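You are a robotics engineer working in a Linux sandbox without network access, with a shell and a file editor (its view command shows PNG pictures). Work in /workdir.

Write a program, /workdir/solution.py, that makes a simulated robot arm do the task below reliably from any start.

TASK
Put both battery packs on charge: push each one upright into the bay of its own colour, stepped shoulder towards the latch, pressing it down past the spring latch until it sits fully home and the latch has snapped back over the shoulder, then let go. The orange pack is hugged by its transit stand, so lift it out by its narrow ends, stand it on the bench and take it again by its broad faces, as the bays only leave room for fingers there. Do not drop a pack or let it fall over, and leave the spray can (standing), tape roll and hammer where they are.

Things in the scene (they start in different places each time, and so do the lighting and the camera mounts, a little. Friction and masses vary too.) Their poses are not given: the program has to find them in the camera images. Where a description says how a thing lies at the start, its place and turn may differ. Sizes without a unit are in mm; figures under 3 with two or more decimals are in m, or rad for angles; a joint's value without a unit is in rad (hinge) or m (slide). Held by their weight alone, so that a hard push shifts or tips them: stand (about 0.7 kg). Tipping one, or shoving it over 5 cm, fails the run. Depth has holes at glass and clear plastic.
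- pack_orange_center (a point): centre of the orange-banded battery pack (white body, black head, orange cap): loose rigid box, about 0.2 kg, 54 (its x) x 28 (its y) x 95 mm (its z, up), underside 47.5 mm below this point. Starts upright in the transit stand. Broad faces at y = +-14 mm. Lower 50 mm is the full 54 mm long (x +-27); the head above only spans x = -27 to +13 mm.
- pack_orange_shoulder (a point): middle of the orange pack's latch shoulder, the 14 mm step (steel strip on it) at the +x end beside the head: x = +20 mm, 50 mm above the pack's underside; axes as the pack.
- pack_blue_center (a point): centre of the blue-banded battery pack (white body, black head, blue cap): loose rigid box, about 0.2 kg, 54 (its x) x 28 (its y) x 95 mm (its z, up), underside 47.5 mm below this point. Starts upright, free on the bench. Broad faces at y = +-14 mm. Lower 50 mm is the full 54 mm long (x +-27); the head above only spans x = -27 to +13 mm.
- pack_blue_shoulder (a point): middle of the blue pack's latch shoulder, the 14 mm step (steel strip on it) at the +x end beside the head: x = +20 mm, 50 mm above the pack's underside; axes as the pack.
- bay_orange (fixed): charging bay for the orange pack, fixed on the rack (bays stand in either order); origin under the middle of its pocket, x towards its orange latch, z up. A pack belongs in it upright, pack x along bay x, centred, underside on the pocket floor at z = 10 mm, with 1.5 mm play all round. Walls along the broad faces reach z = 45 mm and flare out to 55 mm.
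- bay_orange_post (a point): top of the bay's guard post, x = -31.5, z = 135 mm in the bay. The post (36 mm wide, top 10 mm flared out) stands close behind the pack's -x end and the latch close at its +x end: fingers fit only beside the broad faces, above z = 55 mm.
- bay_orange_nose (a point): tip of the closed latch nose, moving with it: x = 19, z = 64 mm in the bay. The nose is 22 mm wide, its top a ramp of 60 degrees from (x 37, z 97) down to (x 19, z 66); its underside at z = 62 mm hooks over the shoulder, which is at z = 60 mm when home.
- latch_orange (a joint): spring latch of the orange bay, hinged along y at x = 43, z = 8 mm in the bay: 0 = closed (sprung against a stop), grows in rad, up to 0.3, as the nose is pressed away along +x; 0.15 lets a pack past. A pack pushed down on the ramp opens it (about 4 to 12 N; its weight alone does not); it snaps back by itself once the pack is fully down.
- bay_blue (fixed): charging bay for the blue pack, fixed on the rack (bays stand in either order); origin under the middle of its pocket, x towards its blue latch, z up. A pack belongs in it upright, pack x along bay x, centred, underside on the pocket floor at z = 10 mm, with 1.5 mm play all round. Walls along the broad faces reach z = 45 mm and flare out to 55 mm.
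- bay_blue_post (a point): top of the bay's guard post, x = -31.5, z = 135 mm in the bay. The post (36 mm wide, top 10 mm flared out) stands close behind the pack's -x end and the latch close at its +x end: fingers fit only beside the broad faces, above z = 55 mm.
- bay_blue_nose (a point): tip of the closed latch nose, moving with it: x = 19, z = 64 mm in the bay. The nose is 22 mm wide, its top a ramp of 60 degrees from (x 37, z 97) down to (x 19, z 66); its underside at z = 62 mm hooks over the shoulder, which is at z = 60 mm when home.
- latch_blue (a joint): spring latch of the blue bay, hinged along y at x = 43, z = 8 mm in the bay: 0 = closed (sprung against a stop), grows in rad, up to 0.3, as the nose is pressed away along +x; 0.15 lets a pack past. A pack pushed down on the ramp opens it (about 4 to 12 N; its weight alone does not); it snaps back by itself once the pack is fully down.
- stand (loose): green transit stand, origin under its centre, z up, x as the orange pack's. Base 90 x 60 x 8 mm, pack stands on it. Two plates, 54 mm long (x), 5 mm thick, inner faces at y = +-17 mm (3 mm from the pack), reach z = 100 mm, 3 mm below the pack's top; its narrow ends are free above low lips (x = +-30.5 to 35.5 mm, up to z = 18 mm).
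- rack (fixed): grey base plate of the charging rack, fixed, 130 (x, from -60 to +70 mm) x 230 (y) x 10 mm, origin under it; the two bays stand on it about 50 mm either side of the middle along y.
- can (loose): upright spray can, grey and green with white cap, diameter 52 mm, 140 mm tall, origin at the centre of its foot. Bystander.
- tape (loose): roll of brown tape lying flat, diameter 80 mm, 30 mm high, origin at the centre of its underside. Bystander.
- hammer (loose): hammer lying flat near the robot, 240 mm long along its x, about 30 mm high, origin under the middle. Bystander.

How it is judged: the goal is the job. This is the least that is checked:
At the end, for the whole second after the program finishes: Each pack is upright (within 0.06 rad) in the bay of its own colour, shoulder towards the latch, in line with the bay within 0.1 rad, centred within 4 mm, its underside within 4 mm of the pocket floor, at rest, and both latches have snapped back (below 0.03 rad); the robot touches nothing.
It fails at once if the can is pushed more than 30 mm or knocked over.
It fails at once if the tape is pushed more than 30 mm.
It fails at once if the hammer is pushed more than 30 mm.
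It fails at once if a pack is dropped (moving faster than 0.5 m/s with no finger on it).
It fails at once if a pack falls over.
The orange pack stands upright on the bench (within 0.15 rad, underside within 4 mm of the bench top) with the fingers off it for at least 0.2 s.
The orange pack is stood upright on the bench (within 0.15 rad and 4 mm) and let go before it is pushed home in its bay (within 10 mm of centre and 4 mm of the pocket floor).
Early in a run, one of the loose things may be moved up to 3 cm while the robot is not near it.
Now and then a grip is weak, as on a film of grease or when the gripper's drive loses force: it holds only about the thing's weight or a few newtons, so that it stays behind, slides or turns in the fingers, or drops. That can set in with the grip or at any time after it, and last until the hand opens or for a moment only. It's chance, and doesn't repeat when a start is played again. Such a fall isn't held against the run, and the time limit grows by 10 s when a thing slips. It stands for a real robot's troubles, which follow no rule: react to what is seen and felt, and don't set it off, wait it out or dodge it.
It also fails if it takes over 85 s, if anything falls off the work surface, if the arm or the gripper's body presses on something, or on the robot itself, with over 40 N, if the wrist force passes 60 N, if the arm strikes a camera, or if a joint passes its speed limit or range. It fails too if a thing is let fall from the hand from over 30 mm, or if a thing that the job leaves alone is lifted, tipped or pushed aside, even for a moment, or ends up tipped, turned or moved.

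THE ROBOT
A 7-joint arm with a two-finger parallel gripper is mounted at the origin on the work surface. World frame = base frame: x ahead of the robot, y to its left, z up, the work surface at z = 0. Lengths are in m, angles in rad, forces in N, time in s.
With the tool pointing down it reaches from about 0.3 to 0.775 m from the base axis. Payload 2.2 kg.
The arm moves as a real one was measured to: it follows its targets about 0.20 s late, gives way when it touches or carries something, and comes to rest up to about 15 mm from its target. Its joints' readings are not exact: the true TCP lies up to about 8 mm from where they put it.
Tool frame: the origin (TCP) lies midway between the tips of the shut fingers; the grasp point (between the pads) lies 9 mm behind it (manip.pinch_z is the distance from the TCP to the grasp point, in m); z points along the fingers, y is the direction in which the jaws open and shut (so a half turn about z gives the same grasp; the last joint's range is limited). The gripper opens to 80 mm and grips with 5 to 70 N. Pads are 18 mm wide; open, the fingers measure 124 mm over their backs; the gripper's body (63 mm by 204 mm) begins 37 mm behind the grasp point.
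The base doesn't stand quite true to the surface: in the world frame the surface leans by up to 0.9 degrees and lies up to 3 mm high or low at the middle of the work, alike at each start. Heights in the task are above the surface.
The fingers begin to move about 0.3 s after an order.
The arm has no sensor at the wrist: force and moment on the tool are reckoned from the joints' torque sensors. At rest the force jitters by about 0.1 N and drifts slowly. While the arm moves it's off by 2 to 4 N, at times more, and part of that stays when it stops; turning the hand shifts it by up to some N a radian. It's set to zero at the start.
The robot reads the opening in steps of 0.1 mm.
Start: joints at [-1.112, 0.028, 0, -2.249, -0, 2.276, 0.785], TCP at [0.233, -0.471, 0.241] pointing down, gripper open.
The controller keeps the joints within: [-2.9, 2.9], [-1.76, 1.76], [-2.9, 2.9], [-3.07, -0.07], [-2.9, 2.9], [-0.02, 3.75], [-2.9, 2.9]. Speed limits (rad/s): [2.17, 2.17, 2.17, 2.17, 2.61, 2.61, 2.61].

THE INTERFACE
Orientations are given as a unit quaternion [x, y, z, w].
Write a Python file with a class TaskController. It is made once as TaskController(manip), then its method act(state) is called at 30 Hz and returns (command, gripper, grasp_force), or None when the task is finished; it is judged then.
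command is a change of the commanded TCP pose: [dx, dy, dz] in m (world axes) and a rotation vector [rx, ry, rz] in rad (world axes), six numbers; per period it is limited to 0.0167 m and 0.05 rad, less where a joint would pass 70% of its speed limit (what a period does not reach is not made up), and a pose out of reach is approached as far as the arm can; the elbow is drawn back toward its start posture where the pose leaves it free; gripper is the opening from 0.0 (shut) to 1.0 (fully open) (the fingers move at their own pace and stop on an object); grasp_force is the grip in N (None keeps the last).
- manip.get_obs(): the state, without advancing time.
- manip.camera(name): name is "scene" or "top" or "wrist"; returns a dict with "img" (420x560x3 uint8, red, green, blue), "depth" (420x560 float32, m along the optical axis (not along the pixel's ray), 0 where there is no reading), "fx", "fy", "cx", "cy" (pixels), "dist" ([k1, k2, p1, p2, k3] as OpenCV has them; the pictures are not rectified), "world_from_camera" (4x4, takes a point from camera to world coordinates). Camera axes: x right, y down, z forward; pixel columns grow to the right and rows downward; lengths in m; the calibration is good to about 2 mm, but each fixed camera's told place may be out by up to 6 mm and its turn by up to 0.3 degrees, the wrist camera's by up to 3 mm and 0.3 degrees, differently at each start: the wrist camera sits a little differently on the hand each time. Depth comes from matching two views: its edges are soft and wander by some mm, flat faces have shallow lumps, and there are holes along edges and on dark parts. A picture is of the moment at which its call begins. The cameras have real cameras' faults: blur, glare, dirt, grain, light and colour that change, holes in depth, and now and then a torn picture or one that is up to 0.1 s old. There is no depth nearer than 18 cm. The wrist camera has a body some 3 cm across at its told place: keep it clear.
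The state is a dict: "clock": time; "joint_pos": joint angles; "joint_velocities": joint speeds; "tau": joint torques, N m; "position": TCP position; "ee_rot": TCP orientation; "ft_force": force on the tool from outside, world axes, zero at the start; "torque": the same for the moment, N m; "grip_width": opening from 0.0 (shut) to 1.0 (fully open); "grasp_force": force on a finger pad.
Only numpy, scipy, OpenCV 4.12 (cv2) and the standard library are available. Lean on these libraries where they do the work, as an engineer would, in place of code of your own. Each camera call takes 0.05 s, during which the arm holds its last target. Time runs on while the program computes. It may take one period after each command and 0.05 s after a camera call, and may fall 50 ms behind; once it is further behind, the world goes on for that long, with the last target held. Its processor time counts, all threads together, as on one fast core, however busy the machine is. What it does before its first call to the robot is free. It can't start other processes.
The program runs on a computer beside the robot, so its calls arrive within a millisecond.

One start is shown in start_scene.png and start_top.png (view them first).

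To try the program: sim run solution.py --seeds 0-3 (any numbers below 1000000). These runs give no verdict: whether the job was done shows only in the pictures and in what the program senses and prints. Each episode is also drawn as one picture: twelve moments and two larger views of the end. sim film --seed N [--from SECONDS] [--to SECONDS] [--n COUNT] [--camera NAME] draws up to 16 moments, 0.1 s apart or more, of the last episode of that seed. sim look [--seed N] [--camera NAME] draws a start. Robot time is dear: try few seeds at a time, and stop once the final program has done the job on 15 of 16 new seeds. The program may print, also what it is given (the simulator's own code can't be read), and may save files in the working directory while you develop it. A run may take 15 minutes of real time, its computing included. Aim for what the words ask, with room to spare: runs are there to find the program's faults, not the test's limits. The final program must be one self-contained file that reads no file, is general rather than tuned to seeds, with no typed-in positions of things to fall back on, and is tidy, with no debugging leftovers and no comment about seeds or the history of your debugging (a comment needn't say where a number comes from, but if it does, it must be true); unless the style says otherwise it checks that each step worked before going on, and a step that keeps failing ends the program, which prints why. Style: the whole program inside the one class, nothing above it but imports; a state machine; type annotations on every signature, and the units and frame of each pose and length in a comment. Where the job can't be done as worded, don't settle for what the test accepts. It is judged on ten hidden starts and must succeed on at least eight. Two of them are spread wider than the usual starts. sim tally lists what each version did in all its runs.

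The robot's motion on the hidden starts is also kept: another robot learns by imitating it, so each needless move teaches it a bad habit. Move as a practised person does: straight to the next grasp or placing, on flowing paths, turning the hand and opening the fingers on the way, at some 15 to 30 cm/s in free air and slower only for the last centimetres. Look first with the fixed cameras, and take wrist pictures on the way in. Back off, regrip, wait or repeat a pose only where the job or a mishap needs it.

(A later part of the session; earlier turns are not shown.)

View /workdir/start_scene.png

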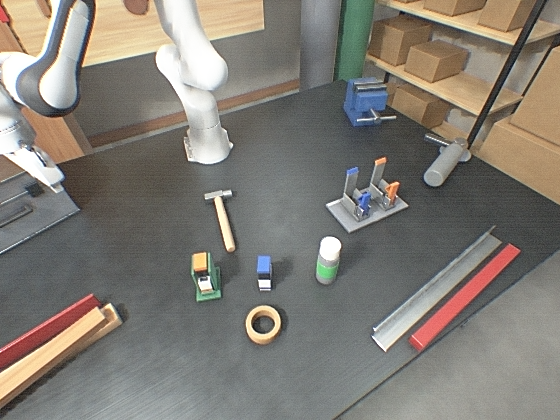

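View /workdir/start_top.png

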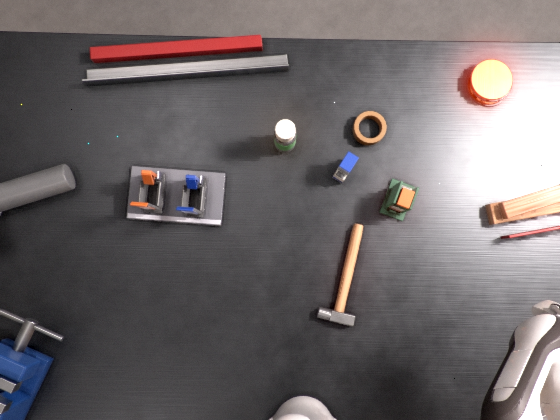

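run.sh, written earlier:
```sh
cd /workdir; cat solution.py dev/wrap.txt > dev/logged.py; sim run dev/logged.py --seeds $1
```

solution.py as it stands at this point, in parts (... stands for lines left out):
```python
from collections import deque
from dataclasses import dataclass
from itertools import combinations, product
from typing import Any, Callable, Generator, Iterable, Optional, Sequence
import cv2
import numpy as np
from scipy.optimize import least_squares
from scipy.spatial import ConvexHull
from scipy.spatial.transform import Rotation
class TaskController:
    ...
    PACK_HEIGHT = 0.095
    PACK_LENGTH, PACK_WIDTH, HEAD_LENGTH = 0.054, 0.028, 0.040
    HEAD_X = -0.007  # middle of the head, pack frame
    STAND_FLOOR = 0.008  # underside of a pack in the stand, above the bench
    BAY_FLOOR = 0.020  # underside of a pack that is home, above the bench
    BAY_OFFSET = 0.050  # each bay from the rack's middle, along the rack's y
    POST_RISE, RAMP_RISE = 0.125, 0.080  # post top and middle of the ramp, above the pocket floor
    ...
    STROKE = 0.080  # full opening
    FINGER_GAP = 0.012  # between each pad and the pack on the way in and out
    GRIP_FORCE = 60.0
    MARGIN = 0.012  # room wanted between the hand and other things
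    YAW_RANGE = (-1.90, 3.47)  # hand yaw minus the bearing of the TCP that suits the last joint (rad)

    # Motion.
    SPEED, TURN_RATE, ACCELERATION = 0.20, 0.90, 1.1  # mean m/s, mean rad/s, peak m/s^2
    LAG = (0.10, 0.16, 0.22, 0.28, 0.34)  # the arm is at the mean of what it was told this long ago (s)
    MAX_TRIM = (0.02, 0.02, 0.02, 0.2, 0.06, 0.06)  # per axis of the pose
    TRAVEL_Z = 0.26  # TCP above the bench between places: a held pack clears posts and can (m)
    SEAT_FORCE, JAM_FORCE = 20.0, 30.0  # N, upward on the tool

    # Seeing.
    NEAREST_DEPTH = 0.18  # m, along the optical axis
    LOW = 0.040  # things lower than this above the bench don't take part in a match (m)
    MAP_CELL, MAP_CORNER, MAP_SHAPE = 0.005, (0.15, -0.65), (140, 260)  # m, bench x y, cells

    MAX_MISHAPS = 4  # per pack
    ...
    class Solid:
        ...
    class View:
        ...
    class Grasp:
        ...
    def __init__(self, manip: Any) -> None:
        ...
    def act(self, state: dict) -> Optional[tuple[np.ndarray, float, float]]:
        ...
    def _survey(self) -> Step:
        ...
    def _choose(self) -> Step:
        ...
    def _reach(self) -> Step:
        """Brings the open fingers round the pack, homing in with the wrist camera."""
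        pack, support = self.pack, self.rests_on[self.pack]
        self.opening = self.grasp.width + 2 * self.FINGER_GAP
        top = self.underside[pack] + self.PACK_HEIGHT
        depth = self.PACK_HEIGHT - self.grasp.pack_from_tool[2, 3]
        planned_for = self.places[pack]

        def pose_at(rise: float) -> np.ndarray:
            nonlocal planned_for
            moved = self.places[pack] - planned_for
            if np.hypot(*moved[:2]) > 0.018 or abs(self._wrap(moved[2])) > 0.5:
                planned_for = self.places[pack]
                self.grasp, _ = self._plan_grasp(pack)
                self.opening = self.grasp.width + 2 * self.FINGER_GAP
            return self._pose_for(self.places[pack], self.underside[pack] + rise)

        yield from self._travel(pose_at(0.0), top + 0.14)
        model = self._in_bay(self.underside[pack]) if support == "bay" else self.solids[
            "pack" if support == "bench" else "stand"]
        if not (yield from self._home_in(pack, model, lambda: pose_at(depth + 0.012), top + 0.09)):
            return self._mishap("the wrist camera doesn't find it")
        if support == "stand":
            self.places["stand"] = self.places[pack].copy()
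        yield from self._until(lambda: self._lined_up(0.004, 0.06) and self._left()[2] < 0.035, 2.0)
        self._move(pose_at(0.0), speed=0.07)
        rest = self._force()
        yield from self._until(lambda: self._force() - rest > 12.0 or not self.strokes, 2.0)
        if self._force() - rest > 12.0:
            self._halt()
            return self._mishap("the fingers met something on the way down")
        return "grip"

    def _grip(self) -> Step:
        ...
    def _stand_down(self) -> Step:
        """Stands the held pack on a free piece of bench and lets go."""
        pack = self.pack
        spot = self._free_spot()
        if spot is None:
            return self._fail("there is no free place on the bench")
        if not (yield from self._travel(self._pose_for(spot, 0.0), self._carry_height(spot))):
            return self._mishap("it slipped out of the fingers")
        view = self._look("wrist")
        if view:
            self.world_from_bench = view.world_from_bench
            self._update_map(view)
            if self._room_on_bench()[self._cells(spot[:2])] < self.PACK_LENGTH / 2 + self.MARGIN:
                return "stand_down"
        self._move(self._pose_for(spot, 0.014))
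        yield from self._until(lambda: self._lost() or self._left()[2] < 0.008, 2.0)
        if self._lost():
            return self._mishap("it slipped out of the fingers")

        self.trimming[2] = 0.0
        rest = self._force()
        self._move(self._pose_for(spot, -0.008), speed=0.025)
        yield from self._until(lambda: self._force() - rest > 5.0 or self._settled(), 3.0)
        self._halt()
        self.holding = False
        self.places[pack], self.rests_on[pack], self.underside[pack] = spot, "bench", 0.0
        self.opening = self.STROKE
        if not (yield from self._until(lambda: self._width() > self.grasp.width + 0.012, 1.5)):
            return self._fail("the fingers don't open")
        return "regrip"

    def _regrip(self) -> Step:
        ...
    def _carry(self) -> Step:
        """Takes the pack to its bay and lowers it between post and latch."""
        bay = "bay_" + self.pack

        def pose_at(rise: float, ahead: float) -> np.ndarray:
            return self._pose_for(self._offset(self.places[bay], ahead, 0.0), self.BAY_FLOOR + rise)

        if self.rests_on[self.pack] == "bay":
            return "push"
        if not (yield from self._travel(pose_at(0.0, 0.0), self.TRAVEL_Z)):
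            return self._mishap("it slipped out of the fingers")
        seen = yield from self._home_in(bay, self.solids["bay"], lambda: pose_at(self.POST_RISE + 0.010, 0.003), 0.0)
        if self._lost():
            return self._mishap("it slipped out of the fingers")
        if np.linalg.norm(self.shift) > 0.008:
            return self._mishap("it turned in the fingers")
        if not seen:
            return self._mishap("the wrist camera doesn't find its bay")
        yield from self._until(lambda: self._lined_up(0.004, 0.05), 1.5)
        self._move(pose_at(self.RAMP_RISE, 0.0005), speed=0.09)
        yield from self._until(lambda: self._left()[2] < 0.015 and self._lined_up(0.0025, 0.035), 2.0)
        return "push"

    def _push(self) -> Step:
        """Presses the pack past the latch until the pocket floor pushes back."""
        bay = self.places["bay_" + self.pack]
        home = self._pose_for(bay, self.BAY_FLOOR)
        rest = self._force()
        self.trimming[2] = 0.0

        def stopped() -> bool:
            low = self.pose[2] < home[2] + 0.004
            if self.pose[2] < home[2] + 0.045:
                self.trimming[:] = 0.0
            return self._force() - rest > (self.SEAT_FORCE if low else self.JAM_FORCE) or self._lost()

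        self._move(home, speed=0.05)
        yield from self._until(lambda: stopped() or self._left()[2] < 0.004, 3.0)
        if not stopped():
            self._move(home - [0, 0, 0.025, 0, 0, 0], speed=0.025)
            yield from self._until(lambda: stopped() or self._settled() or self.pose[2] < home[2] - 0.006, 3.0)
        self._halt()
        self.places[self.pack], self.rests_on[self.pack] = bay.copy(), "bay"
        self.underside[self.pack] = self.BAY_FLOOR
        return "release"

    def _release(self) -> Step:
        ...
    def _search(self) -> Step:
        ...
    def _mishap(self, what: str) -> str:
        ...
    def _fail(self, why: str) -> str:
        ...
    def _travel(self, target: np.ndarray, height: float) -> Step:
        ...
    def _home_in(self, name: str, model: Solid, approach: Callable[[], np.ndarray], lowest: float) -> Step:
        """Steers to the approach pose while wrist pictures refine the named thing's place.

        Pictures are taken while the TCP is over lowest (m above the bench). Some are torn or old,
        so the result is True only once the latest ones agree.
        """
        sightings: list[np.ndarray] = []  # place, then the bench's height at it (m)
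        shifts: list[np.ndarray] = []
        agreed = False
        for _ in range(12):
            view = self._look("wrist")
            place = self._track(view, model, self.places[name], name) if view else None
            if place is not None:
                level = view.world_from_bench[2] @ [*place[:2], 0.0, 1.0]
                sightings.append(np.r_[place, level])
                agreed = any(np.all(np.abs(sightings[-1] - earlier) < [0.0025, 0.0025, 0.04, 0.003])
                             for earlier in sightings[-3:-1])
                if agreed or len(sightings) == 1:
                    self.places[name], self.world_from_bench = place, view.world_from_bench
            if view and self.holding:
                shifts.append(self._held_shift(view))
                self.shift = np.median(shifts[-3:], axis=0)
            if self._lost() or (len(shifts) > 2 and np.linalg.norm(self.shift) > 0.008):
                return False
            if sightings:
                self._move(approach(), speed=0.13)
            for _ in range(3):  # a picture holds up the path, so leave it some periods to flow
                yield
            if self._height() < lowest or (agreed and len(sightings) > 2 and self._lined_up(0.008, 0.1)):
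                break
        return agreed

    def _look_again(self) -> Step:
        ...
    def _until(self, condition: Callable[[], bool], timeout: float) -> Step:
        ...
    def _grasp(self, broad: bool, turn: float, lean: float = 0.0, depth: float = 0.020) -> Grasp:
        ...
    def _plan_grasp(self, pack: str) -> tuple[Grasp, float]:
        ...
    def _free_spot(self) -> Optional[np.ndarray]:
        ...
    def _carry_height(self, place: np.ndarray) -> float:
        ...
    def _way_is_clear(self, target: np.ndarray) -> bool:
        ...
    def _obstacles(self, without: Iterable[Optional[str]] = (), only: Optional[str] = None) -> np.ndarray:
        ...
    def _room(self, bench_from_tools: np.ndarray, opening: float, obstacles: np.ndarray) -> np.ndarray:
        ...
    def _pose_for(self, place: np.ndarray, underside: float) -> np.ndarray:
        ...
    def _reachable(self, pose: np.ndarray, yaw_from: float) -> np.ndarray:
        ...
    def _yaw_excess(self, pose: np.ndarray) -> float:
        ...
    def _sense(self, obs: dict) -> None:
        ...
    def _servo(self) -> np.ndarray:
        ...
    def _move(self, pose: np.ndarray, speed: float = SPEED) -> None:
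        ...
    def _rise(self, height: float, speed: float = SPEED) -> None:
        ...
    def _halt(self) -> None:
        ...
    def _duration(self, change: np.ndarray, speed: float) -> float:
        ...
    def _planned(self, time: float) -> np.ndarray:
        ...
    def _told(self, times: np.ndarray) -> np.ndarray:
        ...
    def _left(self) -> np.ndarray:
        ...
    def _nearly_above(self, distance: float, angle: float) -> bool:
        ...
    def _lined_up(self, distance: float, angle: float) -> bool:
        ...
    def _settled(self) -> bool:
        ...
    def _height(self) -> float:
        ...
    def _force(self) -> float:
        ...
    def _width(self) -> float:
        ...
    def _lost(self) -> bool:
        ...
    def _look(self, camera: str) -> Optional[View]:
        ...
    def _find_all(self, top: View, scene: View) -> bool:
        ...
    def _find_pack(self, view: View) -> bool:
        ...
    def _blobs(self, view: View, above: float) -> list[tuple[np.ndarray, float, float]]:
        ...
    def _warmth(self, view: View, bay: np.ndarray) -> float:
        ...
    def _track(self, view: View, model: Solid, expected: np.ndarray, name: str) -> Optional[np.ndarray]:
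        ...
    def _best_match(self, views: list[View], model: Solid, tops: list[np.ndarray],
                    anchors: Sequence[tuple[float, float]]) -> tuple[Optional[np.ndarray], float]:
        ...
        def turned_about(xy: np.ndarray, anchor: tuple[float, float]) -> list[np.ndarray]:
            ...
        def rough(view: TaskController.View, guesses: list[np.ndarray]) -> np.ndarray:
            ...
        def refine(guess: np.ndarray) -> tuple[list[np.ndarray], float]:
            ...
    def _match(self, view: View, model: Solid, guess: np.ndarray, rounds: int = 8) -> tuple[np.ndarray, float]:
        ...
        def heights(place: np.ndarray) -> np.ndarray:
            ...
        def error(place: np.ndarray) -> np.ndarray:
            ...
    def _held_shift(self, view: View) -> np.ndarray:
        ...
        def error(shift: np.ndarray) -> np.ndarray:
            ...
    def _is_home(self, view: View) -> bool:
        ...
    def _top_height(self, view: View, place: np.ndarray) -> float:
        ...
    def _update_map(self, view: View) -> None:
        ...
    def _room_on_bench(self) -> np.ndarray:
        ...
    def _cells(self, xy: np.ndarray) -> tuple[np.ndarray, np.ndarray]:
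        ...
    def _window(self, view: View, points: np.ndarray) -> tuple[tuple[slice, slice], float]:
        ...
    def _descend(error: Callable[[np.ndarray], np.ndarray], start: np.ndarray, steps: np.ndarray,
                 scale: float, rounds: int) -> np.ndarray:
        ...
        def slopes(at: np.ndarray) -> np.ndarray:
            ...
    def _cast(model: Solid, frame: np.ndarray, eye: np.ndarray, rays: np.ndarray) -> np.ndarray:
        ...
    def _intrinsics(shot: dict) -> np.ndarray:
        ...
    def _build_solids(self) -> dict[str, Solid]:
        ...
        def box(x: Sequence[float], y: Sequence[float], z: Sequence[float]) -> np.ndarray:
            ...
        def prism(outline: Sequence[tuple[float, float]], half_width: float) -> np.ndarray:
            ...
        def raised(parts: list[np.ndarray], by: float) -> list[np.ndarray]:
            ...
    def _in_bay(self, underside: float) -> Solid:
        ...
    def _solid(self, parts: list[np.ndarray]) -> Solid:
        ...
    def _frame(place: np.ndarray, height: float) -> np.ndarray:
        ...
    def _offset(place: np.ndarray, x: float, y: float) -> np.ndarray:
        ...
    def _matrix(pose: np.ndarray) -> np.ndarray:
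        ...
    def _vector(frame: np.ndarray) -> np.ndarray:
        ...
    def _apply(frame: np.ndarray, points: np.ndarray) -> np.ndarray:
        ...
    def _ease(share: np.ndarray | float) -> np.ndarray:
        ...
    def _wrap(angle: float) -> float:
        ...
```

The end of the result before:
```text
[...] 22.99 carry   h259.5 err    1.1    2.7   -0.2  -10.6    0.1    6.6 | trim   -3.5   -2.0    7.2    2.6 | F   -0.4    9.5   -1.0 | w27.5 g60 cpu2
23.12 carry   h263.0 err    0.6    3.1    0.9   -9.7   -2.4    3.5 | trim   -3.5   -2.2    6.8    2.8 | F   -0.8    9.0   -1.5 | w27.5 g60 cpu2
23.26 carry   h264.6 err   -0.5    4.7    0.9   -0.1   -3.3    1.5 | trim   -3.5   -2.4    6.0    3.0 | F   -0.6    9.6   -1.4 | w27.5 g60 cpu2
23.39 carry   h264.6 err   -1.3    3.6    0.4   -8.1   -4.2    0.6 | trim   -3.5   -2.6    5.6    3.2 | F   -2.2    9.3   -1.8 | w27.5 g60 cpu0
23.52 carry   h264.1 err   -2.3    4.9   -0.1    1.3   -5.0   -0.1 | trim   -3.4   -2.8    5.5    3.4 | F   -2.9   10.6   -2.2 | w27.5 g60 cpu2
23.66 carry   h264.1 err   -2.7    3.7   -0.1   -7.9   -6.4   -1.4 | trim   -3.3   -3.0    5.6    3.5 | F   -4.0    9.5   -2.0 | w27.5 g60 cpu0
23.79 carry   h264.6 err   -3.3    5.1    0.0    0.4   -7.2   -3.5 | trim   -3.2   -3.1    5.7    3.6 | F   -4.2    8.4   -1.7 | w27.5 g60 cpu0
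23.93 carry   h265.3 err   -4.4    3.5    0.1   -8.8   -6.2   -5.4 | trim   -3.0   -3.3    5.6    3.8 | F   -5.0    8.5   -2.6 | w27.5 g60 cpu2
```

```bash
cd /workdir; cat > dev/ed.py <<'E'
s=open('/workdir/solution.py').read()
def rep(a,b):
    global s
    assert s.count(a)==1,(s.count(a),a)
    s=s.replace(a,b)
def between(a,b,new):
    global s
    i=s.index(a);j=s.index(b,i);s=s[:i]+new+s[j:]
def save(): open('/workdir/solution.py','w').write(s)
E
cat > dev/e1.py <<'E'
from ed import *
rep('''self._lined_up(0.004, 0.06) and self._left()[2] < 0.035, 2.0)
        self._move(pose_at(0.0), speed=0.07)''','''self._lined_up(0.007, 0.1) and self._left()[2] < 0.045, 2.0)
        self._move(pose_at(0.0), speed=0.045)''')
rep('''        yield from self._until(lambda: self._lined_up(0.004, 0.05), 1.5)
        self._move(pose_at(self.RAMP_RISE, 0.0005), speed=0.09)
        yield from self._until(lambda: self._left()[2] < 0.015 and self._lined_up(0.0025, 0.035), 2.0)''','''        yield from self._until(lambda: self._lined_up(0.006, 0.06), 1.5)
        self._move(pose_at(self.RAMP_RISE, 0.0005), speed=0.07)
        yield from self._until(lambda: self._left()[2] < 0.040 and self._lined_up(0.003, 0.04), 2.0)''')
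rep("self._lined_up(0.008, 0.1))","self._lined_up(0.012, 0.1))")
rep("self._move(approach(), speed=0.13)","self._move(approach(), speed=0.05 if self.holding else 0.12)")
rep('''        self._move(home, speed=0.05)
        yield from self._until(lambda: stopped() or self._left()[2] < 0.004, 3.0)
        if not stopped():
            self._move(home - [0, 0, 0.025, 0, 0, 0], speed=0.025)''','''        self._move(home + [0, 0, 0.008, 0, 0, 0], speed=0.055)
        yield from self._until(lambda: stopped() or self._left()[2] < 0.020, 3.0)
        if not stopped():
            self._move(home - [0, 0, 0.030, 0, 0, 0], speed=0.030)''')
rep("SEAT_FORCE, JAM_FORCE = 20.0, 30.0","SEAT_FORCE, JAM_FORCE = 12.0, 28.0")
rep("low = self.pose[2] < home[2] + 0.004","low = self.pose[2] < home[2] + 0.002")
rep('''self._left()[2] < 0.008, 2.0)''','''self._left()[2] < 0.020, 2.0)''')
rep('''        self._move(self._pose_for(spot, -0.008), speed=0.025)
        yield from self._until(lambda: self._force() - rest > 5.0 or self._settled(), 3.0)
''','''        touching = self._pose_for(spot, 0.001)[2]
        self._move(self._pose_for(spot, -0.008), speed=0.025)
        yield from self._until(
            lambda: self._force() - rest > (3.0 if self.pose[2] < touching else 7.0) or self._settled(), 3.0)
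''')
save()
E
python3 dev/e1.py; bash dev/run.sh 2-9 | grep -v drawn
```

```text
seed 2: ran (27.49 s, 0.24 s of it while the program computed)
  peaks (forces smoothed over 0.04 s; joint_speed as a share of its limit): {'wrist_N': 24.86, 'joint_speed': 0.5}
  printed:
    Both packs are home and latched.
    log 3
seed 3: ran (33.5 s, 0.22 s of it while the program computed)
  peaks (forces smoothed over 0.04 s; joint_speed as a share of its limit): {'wrist_N': 13.46, 'joint_speed': 0.69}
  printed:
    Both packs are home and latched.
    log 5
seed 4: ran (28.72 s, 0.17 s of it while the program computed)
  peaks (forces smoothed over 0.04 s; joint_speed as a share of its limit): {'wrist_N': 15.29, 'joint_speed': 0.53}
  printed:
    Both packs are home and latched.
    log 4
seed 5: ran (27.67 s, 0.24 s of it while the program computed)
  peaks (forces smoothed over 0.04 s; joint_speed as a share of its limit): {'wrist_N': 14.88, 'joint_speed': 0.47}
  printed:
    Both packs are home and latched.
    log 2
seed 6: ran (28.25 s, 0.2 s of it while the program computed)
  peaks (forces smoothed over 0.04 s; joint_speed as a share of its limit): {'wrist_N': 14.55, 'joint_speed': 0.49}
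  printed:
    Both packs are home and latched.
    log 6
seed 7: ran (27.96 s, 0.23 s of it while the program computed)
  peaks (forces smoothed over 0.04 s; joint_speed as a share of its limit): {'wrist_N': 15.83, 'joint_speed': 0.6}
  printed:
    Both packs are home and latched.
    log 7
seed 8: ran (40.66 s, 0.21 s of it while the program computed)
  peaks (forces smoothed over 0.04 s; joint_speed as a share of its limit): {'wrist_N': 15.29, 'joint_speed': 0.5}
  printed:
    20.8 s, blue pack: it slipped out of the fingers.
    28.0 s, blue pack: it turned in the fingers.
    38.6 s, blue pack: it isn't home and latched.
    Stopped: there is no room for the hand at the blue pack.
    log 9
seed 9: ran (29.57 s, 0.23 s of it while the program computed)
  peaks (forces smoothed over 0.04 s; joint_speed as a share of its limit): {'wrist_N': 14.53, 'joint_speed': 0.59}
  printed:
    Both packs are home and latched.
    log 8
8 run
```

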